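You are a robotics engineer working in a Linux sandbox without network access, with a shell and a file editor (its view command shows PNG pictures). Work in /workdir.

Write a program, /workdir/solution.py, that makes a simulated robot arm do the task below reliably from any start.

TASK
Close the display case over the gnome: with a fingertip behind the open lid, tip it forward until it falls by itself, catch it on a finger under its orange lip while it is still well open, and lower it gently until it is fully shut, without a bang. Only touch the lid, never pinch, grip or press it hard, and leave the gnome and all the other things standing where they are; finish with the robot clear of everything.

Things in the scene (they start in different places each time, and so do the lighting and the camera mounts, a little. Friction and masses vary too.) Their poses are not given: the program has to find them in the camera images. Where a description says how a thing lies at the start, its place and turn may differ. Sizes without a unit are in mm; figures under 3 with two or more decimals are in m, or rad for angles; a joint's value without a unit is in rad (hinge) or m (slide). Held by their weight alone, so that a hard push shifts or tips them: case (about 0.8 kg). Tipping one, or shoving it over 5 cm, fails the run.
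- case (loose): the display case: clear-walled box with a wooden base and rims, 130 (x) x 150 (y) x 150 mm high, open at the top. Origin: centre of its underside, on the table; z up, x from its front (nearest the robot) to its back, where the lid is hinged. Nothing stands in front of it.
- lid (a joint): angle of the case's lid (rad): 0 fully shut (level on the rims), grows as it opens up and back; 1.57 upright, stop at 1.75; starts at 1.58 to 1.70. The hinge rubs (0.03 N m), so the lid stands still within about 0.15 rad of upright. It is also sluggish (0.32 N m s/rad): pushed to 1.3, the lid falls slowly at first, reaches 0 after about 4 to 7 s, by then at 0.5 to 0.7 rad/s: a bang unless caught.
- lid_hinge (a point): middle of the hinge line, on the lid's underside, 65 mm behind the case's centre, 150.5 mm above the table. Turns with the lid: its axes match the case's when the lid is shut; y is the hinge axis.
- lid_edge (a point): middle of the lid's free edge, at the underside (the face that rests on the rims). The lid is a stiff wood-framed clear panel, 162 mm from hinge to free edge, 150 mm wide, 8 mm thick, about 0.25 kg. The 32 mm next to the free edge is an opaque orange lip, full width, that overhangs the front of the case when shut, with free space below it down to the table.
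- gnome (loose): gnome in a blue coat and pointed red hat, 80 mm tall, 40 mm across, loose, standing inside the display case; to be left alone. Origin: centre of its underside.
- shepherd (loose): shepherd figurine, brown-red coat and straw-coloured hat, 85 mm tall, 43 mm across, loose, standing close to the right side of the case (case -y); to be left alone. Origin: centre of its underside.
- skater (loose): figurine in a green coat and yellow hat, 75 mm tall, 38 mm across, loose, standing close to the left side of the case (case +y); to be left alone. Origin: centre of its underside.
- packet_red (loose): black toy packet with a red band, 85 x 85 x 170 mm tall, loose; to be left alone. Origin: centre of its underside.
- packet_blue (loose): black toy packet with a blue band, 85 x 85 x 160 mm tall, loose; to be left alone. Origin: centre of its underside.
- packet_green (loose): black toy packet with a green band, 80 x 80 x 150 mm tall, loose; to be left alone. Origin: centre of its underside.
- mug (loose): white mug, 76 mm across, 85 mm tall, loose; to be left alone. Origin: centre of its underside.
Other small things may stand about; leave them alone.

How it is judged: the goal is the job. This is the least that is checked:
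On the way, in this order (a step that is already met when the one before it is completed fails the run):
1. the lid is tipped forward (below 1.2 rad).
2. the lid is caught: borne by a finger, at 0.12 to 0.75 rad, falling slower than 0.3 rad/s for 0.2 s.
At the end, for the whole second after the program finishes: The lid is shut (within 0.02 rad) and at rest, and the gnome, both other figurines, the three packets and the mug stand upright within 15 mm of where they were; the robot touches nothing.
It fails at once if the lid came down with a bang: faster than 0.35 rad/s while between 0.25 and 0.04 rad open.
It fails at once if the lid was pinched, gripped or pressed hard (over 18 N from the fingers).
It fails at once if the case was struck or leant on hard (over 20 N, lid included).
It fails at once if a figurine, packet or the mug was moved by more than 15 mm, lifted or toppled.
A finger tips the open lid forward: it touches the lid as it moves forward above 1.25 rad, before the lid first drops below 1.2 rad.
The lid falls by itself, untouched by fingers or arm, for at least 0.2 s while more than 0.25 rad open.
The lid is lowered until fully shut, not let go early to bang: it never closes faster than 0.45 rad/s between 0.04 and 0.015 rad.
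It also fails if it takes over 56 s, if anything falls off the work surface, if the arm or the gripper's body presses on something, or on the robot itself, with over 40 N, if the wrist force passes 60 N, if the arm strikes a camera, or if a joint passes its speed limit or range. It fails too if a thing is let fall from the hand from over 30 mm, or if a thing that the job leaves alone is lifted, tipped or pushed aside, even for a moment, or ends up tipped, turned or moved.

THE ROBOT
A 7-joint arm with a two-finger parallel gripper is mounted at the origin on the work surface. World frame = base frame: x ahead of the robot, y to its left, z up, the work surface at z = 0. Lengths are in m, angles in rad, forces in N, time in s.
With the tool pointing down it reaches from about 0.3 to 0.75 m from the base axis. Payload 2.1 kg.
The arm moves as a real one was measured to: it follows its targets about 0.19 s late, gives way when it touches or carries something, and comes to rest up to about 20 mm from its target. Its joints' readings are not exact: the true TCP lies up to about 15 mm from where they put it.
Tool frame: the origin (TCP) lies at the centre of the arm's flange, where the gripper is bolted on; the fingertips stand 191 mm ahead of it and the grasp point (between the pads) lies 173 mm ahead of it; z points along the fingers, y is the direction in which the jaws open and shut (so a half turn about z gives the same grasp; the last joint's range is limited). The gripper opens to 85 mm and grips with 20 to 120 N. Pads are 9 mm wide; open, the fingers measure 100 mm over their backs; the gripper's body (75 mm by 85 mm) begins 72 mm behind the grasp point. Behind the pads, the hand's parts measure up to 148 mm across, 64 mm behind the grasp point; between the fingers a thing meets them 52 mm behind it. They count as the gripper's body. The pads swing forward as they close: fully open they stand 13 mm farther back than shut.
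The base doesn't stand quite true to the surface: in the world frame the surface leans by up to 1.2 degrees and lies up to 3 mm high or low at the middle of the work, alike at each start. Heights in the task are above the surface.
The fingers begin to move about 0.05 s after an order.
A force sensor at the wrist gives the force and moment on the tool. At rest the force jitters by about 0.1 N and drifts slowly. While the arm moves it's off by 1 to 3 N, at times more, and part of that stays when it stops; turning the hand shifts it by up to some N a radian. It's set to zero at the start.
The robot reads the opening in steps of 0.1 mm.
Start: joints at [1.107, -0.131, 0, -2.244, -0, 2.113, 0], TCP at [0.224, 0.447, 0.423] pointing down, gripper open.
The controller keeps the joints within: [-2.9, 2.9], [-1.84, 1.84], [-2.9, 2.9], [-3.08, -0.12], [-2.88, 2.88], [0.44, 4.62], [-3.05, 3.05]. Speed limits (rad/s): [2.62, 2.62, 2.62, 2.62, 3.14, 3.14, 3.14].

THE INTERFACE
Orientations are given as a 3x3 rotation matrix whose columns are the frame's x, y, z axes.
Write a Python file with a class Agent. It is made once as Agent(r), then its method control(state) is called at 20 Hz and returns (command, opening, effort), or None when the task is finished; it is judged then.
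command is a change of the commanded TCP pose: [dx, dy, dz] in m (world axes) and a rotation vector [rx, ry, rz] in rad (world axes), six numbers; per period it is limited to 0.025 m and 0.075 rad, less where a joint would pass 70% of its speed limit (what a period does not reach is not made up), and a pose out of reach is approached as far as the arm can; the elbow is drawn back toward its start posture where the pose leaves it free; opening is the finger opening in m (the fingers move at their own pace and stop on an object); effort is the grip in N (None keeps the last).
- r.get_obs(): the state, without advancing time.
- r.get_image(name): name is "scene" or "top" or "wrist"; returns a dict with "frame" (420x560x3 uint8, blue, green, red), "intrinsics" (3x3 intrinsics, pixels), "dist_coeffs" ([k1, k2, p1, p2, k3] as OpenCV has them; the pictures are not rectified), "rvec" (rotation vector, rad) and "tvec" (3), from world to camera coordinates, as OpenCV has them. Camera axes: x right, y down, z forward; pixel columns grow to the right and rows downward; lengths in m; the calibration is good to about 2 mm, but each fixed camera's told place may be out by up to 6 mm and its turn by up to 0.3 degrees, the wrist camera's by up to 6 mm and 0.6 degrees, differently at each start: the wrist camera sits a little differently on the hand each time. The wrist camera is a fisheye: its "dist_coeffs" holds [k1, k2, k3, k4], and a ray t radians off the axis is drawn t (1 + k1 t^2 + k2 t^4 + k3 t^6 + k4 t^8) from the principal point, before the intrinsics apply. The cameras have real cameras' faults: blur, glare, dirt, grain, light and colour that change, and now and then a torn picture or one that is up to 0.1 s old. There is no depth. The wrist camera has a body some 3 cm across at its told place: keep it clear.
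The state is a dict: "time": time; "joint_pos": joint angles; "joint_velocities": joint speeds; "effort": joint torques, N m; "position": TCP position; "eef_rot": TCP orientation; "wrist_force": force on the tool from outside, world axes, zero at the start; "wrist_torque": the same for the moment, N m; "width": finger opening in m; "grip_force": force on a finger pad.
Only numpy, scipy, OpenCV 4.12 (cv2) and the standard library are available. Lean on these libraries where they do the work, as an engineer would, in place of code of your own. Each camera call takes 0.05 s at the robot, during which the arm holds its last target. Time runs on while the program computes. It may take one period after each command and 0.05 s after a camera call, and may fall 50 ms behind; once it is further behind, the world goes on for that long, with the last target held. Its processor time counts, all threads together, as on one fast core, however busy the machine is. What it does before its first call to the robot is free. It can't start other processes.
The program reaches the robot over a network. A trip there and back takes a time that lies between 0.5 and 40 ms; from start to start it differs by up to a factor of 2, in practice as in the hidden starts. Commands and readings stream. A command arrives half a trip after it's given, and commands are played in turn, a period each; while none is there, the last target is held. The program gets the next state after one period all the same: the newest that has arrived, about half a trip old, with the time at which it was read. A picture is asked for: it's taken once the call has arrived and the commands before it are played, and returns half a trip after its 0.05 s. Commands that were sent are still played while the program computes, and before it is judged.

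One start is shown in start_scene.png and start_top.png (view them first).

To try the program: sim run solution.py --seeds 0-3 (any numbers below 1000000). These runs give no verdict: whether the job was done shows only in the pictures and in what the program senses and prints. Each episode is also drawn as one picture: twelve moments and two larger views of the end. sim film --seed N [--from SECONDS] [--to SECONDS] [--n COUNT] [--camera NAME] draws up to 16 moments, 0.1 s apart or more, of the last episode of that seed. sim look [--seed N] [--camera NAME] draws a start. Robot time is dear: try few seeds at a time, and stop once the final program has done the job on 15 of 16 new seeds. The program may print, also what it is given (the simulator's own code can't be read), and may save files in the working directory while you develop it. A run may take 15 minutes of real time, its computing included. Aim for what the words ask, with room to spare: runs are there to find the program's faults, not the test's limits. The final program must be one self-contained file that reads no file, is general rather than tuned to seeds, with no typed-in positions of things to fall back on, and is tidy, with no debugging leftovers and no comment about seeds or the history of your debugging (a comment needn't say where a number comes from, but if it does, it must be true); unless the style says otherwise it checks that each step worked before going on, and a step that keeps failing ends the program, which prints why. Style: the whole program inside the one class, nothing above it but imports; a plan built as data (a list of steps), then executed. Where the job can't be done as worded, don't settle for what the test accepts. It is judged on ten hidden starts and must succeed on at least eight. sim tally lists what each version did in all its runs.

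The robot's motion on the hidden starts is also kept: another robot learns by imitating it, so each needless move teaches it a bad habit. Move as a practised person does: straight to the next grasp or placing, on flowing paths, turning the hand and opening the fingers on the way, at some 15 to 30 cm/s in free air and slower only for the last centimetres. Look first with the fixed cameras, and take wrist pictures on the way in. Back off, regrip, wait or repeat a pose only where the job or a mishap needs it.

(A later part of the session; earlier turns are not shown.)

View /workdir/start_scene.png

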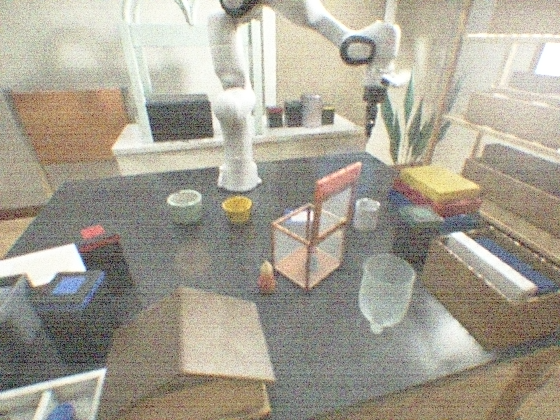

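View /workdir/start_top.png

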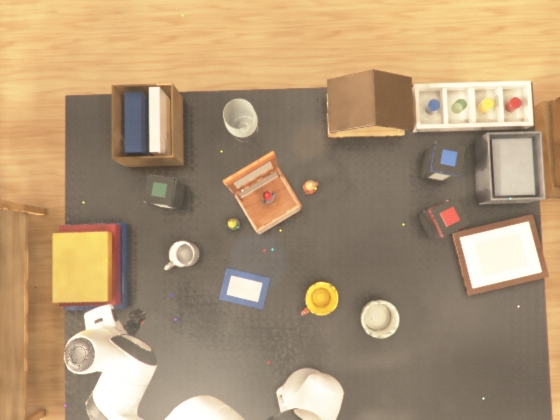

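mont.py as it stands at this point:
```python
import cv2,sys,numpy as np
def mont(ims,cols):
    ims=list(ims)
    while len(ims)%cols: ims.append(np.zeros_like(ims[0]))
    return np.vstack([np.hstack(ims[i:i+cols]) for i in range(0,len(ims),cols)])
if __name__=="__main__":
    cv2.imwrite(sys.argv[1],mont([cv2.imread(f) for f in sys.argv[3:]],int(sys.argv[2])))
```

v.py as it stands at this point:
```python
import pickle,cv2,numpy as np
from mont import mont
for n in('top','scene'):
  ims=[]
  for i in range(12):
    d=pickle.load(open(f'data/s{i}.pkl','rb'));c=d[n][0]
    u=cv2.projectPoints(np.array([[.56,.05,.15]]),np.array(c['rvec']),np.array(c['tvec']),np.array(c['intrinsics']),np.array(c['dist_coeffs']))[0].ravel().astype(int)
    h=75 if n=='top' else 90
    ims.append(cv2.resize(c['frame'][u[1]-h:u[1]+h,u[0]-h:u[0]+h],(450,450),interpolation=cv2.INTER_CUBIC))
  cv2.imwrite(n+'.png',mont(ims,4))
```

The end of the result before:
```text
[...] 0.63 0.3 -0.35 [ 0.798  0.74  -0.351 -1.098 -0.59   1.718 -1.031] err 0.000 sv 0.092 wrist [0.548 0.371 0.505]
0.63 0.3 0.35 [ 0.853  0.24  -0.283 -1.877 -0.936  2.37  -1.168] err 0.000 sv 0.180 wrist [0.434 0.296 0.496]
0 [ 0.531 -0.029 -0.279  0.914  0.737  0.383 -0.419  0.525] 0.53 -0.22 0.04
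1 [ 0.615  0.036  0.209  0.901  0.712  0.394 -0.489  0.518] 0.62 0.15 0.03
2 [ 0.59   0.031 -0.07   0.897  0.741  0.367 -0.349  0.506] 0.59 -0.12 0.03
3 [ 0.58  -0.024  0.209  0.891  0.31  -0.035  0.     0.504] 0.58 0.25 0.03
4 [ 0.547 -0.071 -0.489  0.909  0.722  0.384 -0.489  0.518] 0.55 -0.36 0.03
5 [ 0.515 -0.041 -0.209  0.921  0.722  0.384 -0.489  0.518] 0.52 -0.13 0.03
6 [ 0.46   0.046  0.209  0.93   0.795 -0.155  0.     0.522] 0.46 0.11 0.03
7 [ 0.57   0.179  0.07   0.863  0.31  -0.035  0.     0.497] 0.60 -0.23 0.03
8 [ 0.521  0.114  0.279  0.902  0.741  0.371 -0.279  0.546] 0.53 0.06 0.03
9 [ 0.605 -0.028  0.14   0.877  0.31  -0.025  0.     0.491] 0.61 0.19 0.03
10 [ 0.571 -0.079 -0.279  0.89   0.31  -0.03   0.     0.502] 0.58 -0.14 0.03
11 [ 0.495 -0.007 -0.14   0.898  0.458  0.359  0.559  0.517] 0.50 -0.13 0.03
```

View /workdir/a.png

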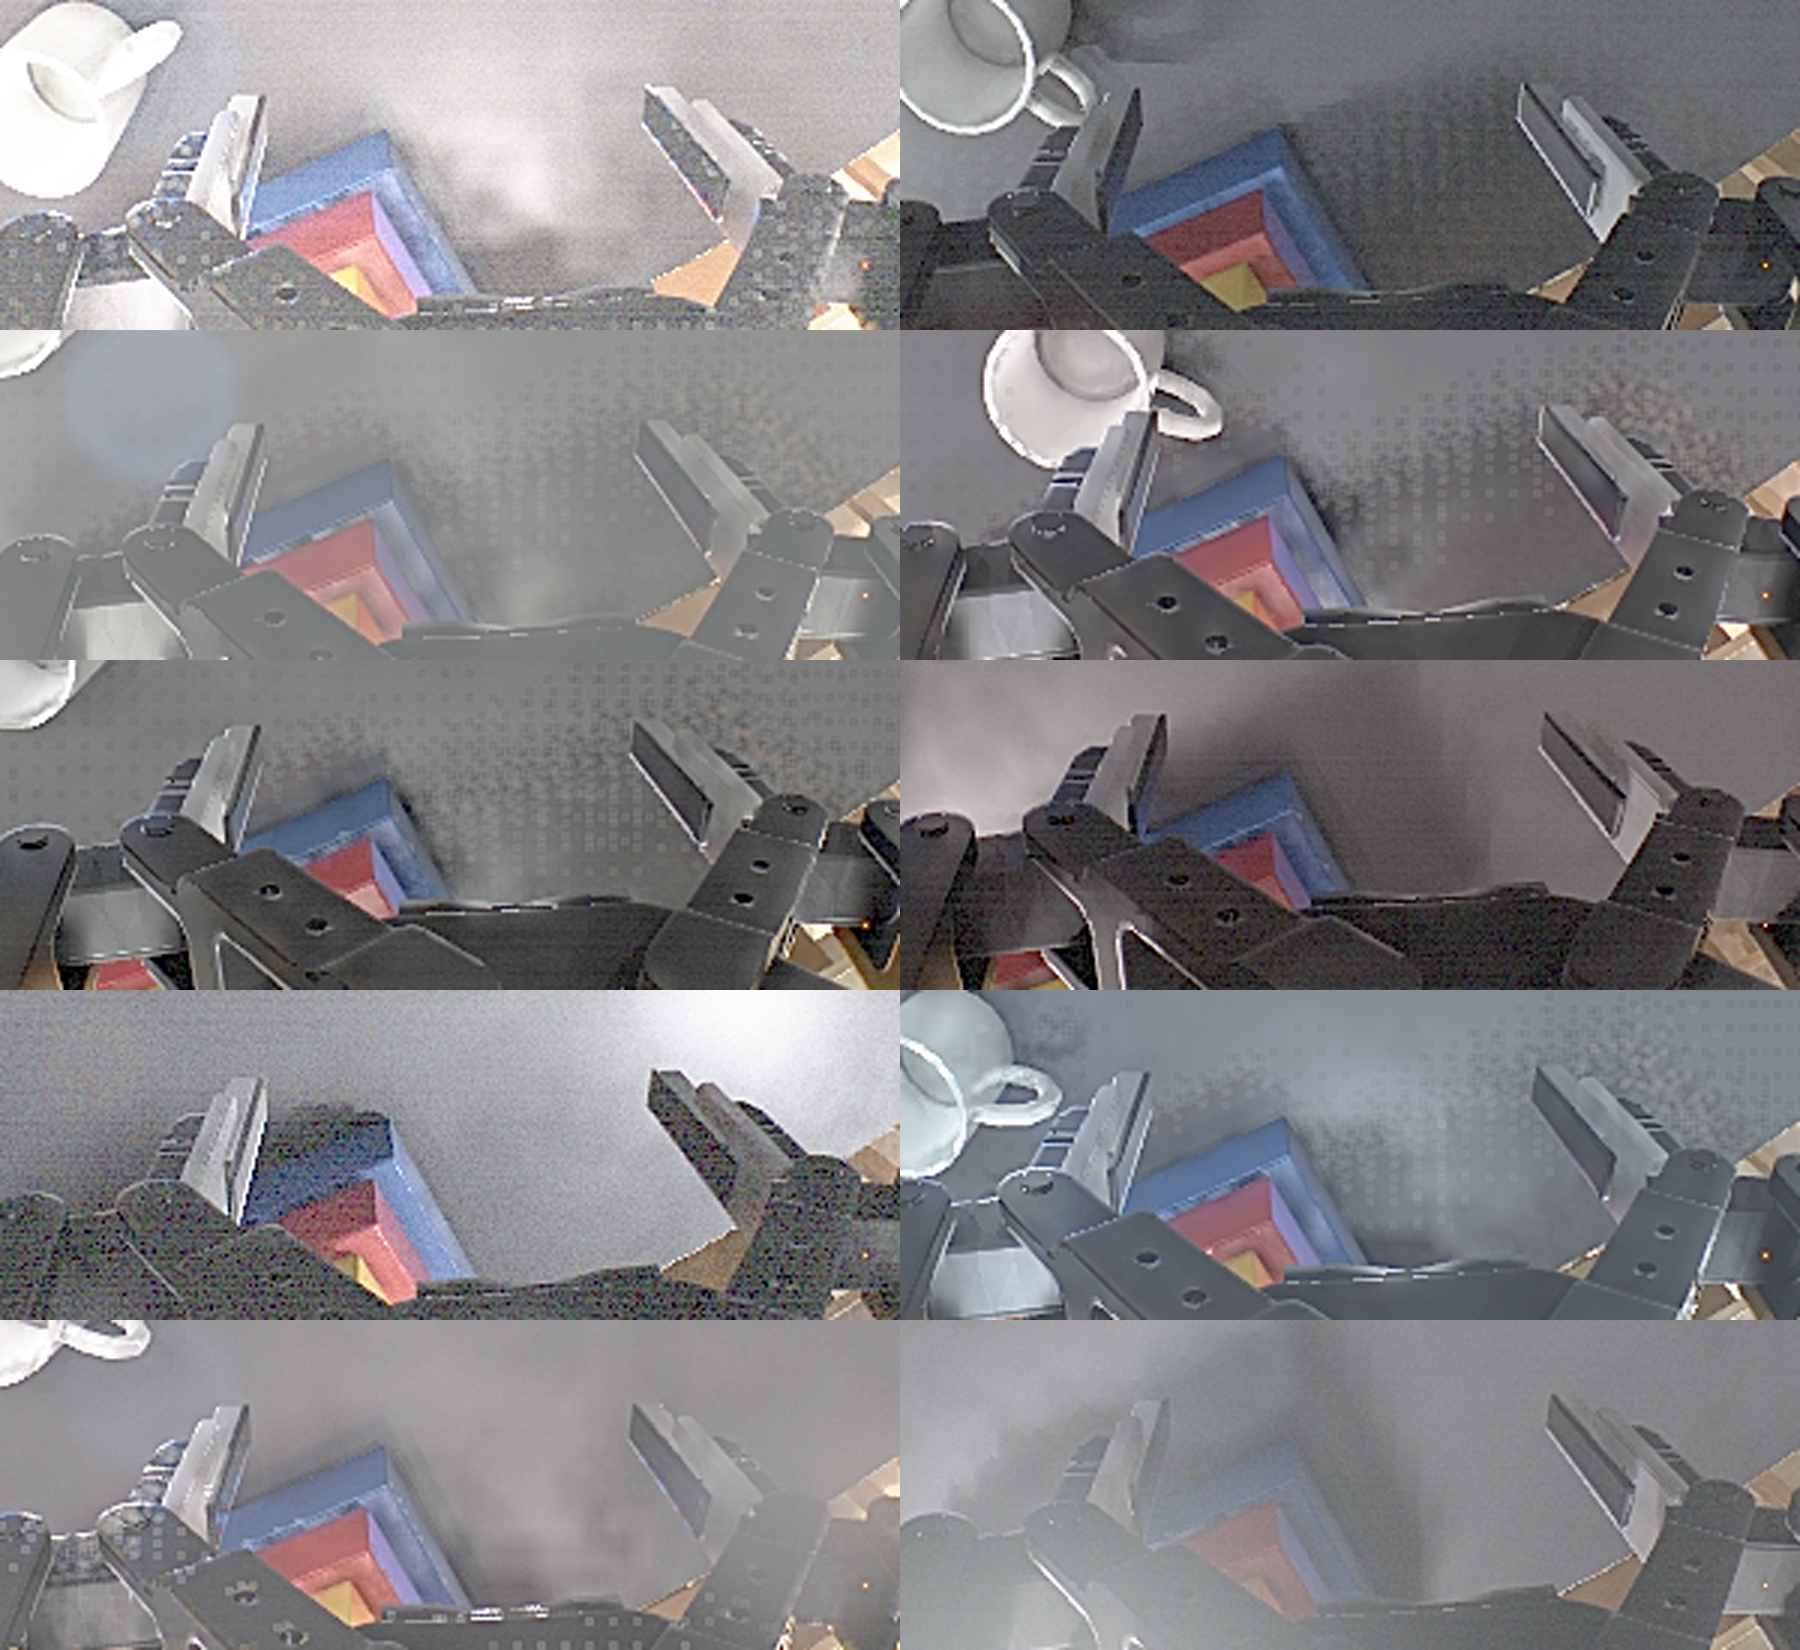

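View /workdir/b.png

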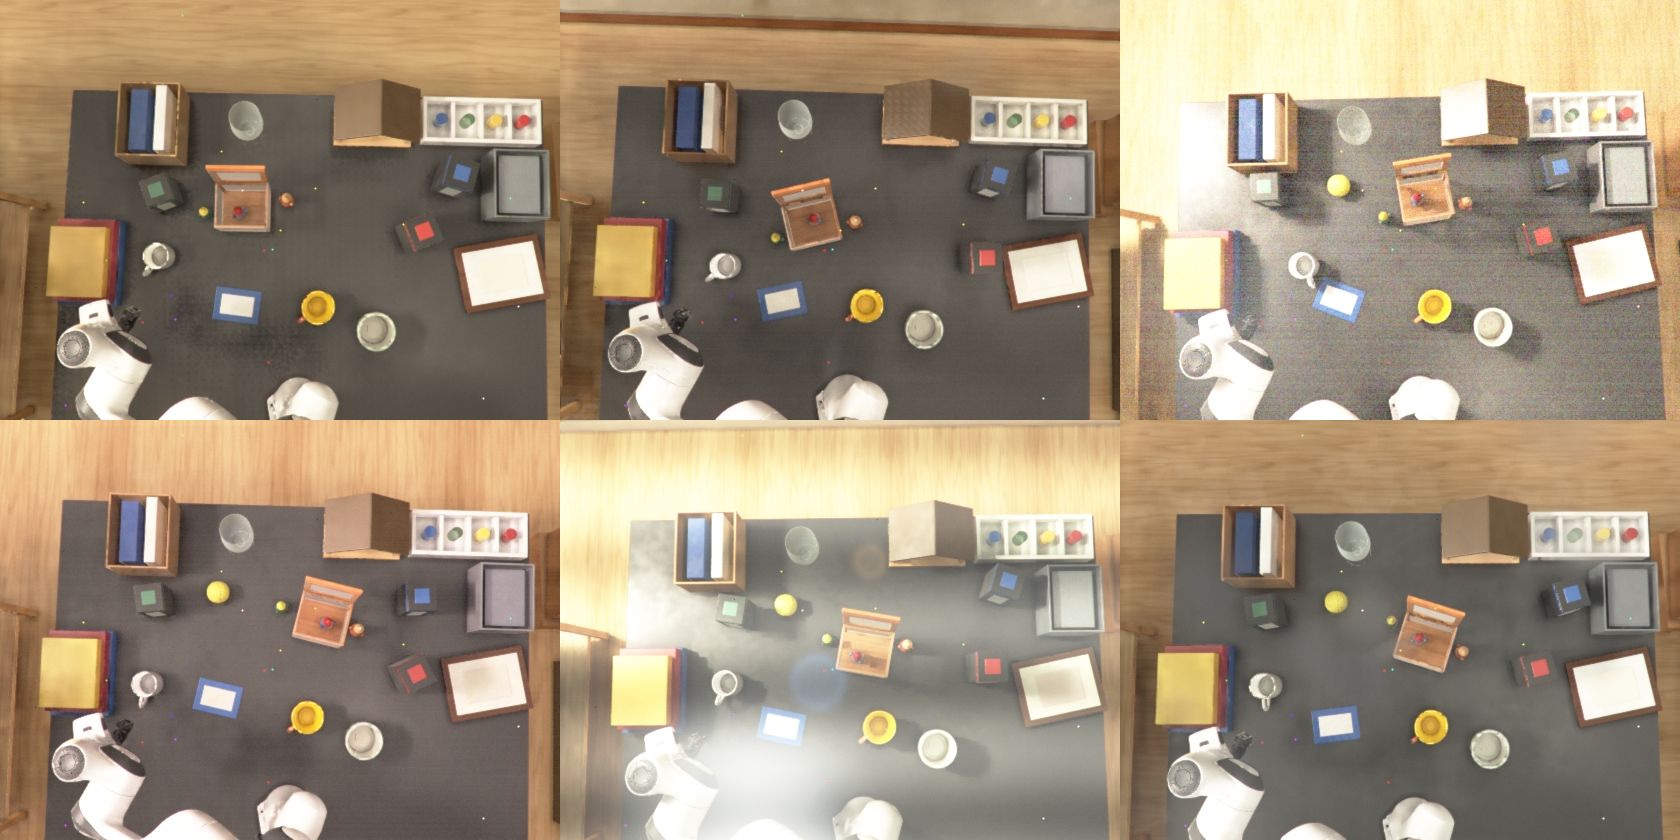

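```bash
cd /workdir; sed '/^if __name__/,$d' vis.py > dry.py; cat >> dry.py <<'E'
import pickle
class Agent(V):
    def __init__(s,r):
        s.r=r;s.g=s.run();s.log=[];s.pics=[]
    def control(s,st):
        s.st=st;return next(s.g,None)
    def go(s,tip,R,T,lin=False):
        p0=s.p+.191*s.R.apply([0,0,1]);R0=s.R;rv=(R*R0.inv()).as_rotvec();n=int(T*20)
        for i in range(1,n+1):
            u=i/n
            if not lin:u=u*u*(3-2*u)
            Rn=Rotation.from_rotvec(rv*u)*R0;t=p0+(tip-p0)*u;p=t-.191*Rn.apply([0,0,1])
            c=np.r_[p-s.p,(Rn*s.R.inv()).as_rotvec()];s.p,s.R=p,Rn;s.log.append((s.st,t,Rn.as_matrix()))
            yield c,0.,20
    def run(s):
        top=s.r.get_image('top')
        x,y,a,_=s.coarse(s.cam([top]))[0]
        s.p=np.array(s.st['position']);s.R=Rotation.from_matrix(s.st['eef_rot'])
        C=Rotation.from_euler('z',a);o=np.array([x,y,0]);D=Rotation.from_matrix([[0,1,0],[1,0,0],[0,0,-1.]])
        Rt=C*Rotation.from_euler('xyz',[-45,-15,10],True)*D;Rc=C*Rotation.from_euler('x',-55,True)*D
        for tip,R,T,l in[((.05,.17,.33),Rt,2.5,0),((.12,.115,.32),Rt,.8,0),((.0,.12,.30),Rt,2,1),((-.06,.11,.23),Rc,1,0),((-.085,.11,.14),Rc,4,1)]:
            yield from s.go(o+C.apply(tip),R,T,l);yield from s.go(o+C.apply(tip),R,.7)
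            s.pics.append((s.st,s.r.get_image('wrist'),s.r.get_image('scene'),s.r.get_image('top')))
        k='%.4f'%abs(top['tvec'][0]*1000);pickle.dump((s.log,s.pics,(x,y,a)),open(f'data/dry_{k}.pkl','wb'));print(k)
E
sim run dry.py --seeds 0-2; cat > plot.py <<'E'
import cv2,numpy as np
def plot(t,Y,title,w=1500,h=230):
    Y=np.array(Y).reshape(len(t),-1);t=np.array(t);im=np.full((h,w,3),255,'u1');lo,hi=np.nanmin(Y),np.nanmax(Y)+1e-9
    fy=lambda y:(h-15-(y-lo)/(hi-lo)*(h-30));fx=lambda x:60+(x-t[0])/(t[-1]-t[0])*(w-70)
    st=10**np.floor(np.log10((hi-lo)/2));st*=1 if (hi-lo)/st<10 else 2
    for y in np.arange(np.ceil(lo/st)*st,hi,st): cv2.line(im,(55,int(fy(y))),(w,int(fy(y))),(215,)*3);cv2.putText(im,'%g'%round(y,4),(2,int(fy(y))+4),0,.4,(0,0,0))
    for x in range(int(t[0])+1,int(t[-1])+1): cv2.line(im,(int(fx(x)),0),(int(fx(x)),h),(215,)*3);cv2.putText(im,str(x),(int(fx(x)),h-2),0,.4,(0,0,0))
    for k in range(Y.shape[1]): cv2.polylines(im,[np.c_[fx(t),fy(Y[:,k])].astype('i4')],0,[(0,0,255),(0,160,0),(255,0,0),(0,0,0),(200,0,200),(200,200,0),(0,150,255)][k],1,16)
    cv2.putText(im,title,(70,14),0,.5,(0,0,0));return im
E
cat > v.py <<'E'
import pickle,glob,cv2,numpy as np
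from mont import mont
from plot import plot
from scipy.spatial.transform import Rotation as Ro
P=[];I=[]
for f in sorted(glob.glob('data/dry*')):
    log,pics,_=pickle.load(open(f,'rb'));t=np.array([l[0]['time'] for l in log]);m=np.array([l[0]['position']+.191*l[0]['eef_rot'][:,2] for l in log]);r=np.array([l[1] for l in log])
    rd=np.array([np.interp(t-.22,t,r[:,k]) for k in range(3)]).T
    P+=[plot(t,(m-rd)*1e3,'err'),plot(t,np.clip(np.gradient(m,t,axis=0)*1e3,-80,80),'vel'),plot(t,[l[0]['wrist_force'] for l in log],'F'),plot(t,[l[0]['joint_velocities'].clip(-.15,.15) for l in log],'dq')]
    I.append([p[1]['frame'] for p in pics])
cv2.imwrite('a.png',np.vstack(P[:8]));cv2.imwrite('b.png',mont([I[j][i] for i in range(5) for j in range(3)],3))
E
python3 v.py
```

View /workdir/a.png

View /workdir/b.png

```text
seed 0: ran (16.57 s)
  peaks (forces smoothed over 0.04 s; joint_speed as a share of its limit): {'wrist_N': 1.07, 'joint_speed': 0.19}
  printed:
    7.1888
seed 1: ran (16.31 s)
  peaks (forces smoothed over 0.04 s; joint_speed as a share of its limit): {'wrist_N': 0.99, 'joint_speed': 0.19}
  printed:
    30.6171
seed 2: ran (16.57 s)
  peaks (forces smoothed over 0.04 s; joint_speed as a share of its limit): {'wrist_N': 1.08, 'joint_speed': 0.21}
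  printed:
    6.5658
seed 0 drawn, picture: /workdir/pics/film_15_0.png
seed 1 drawn, picture: /workdir/pics/film_15_1.png
seed 2 drawn, picture: /workdir/pics/film_15_2.png
3 run
```

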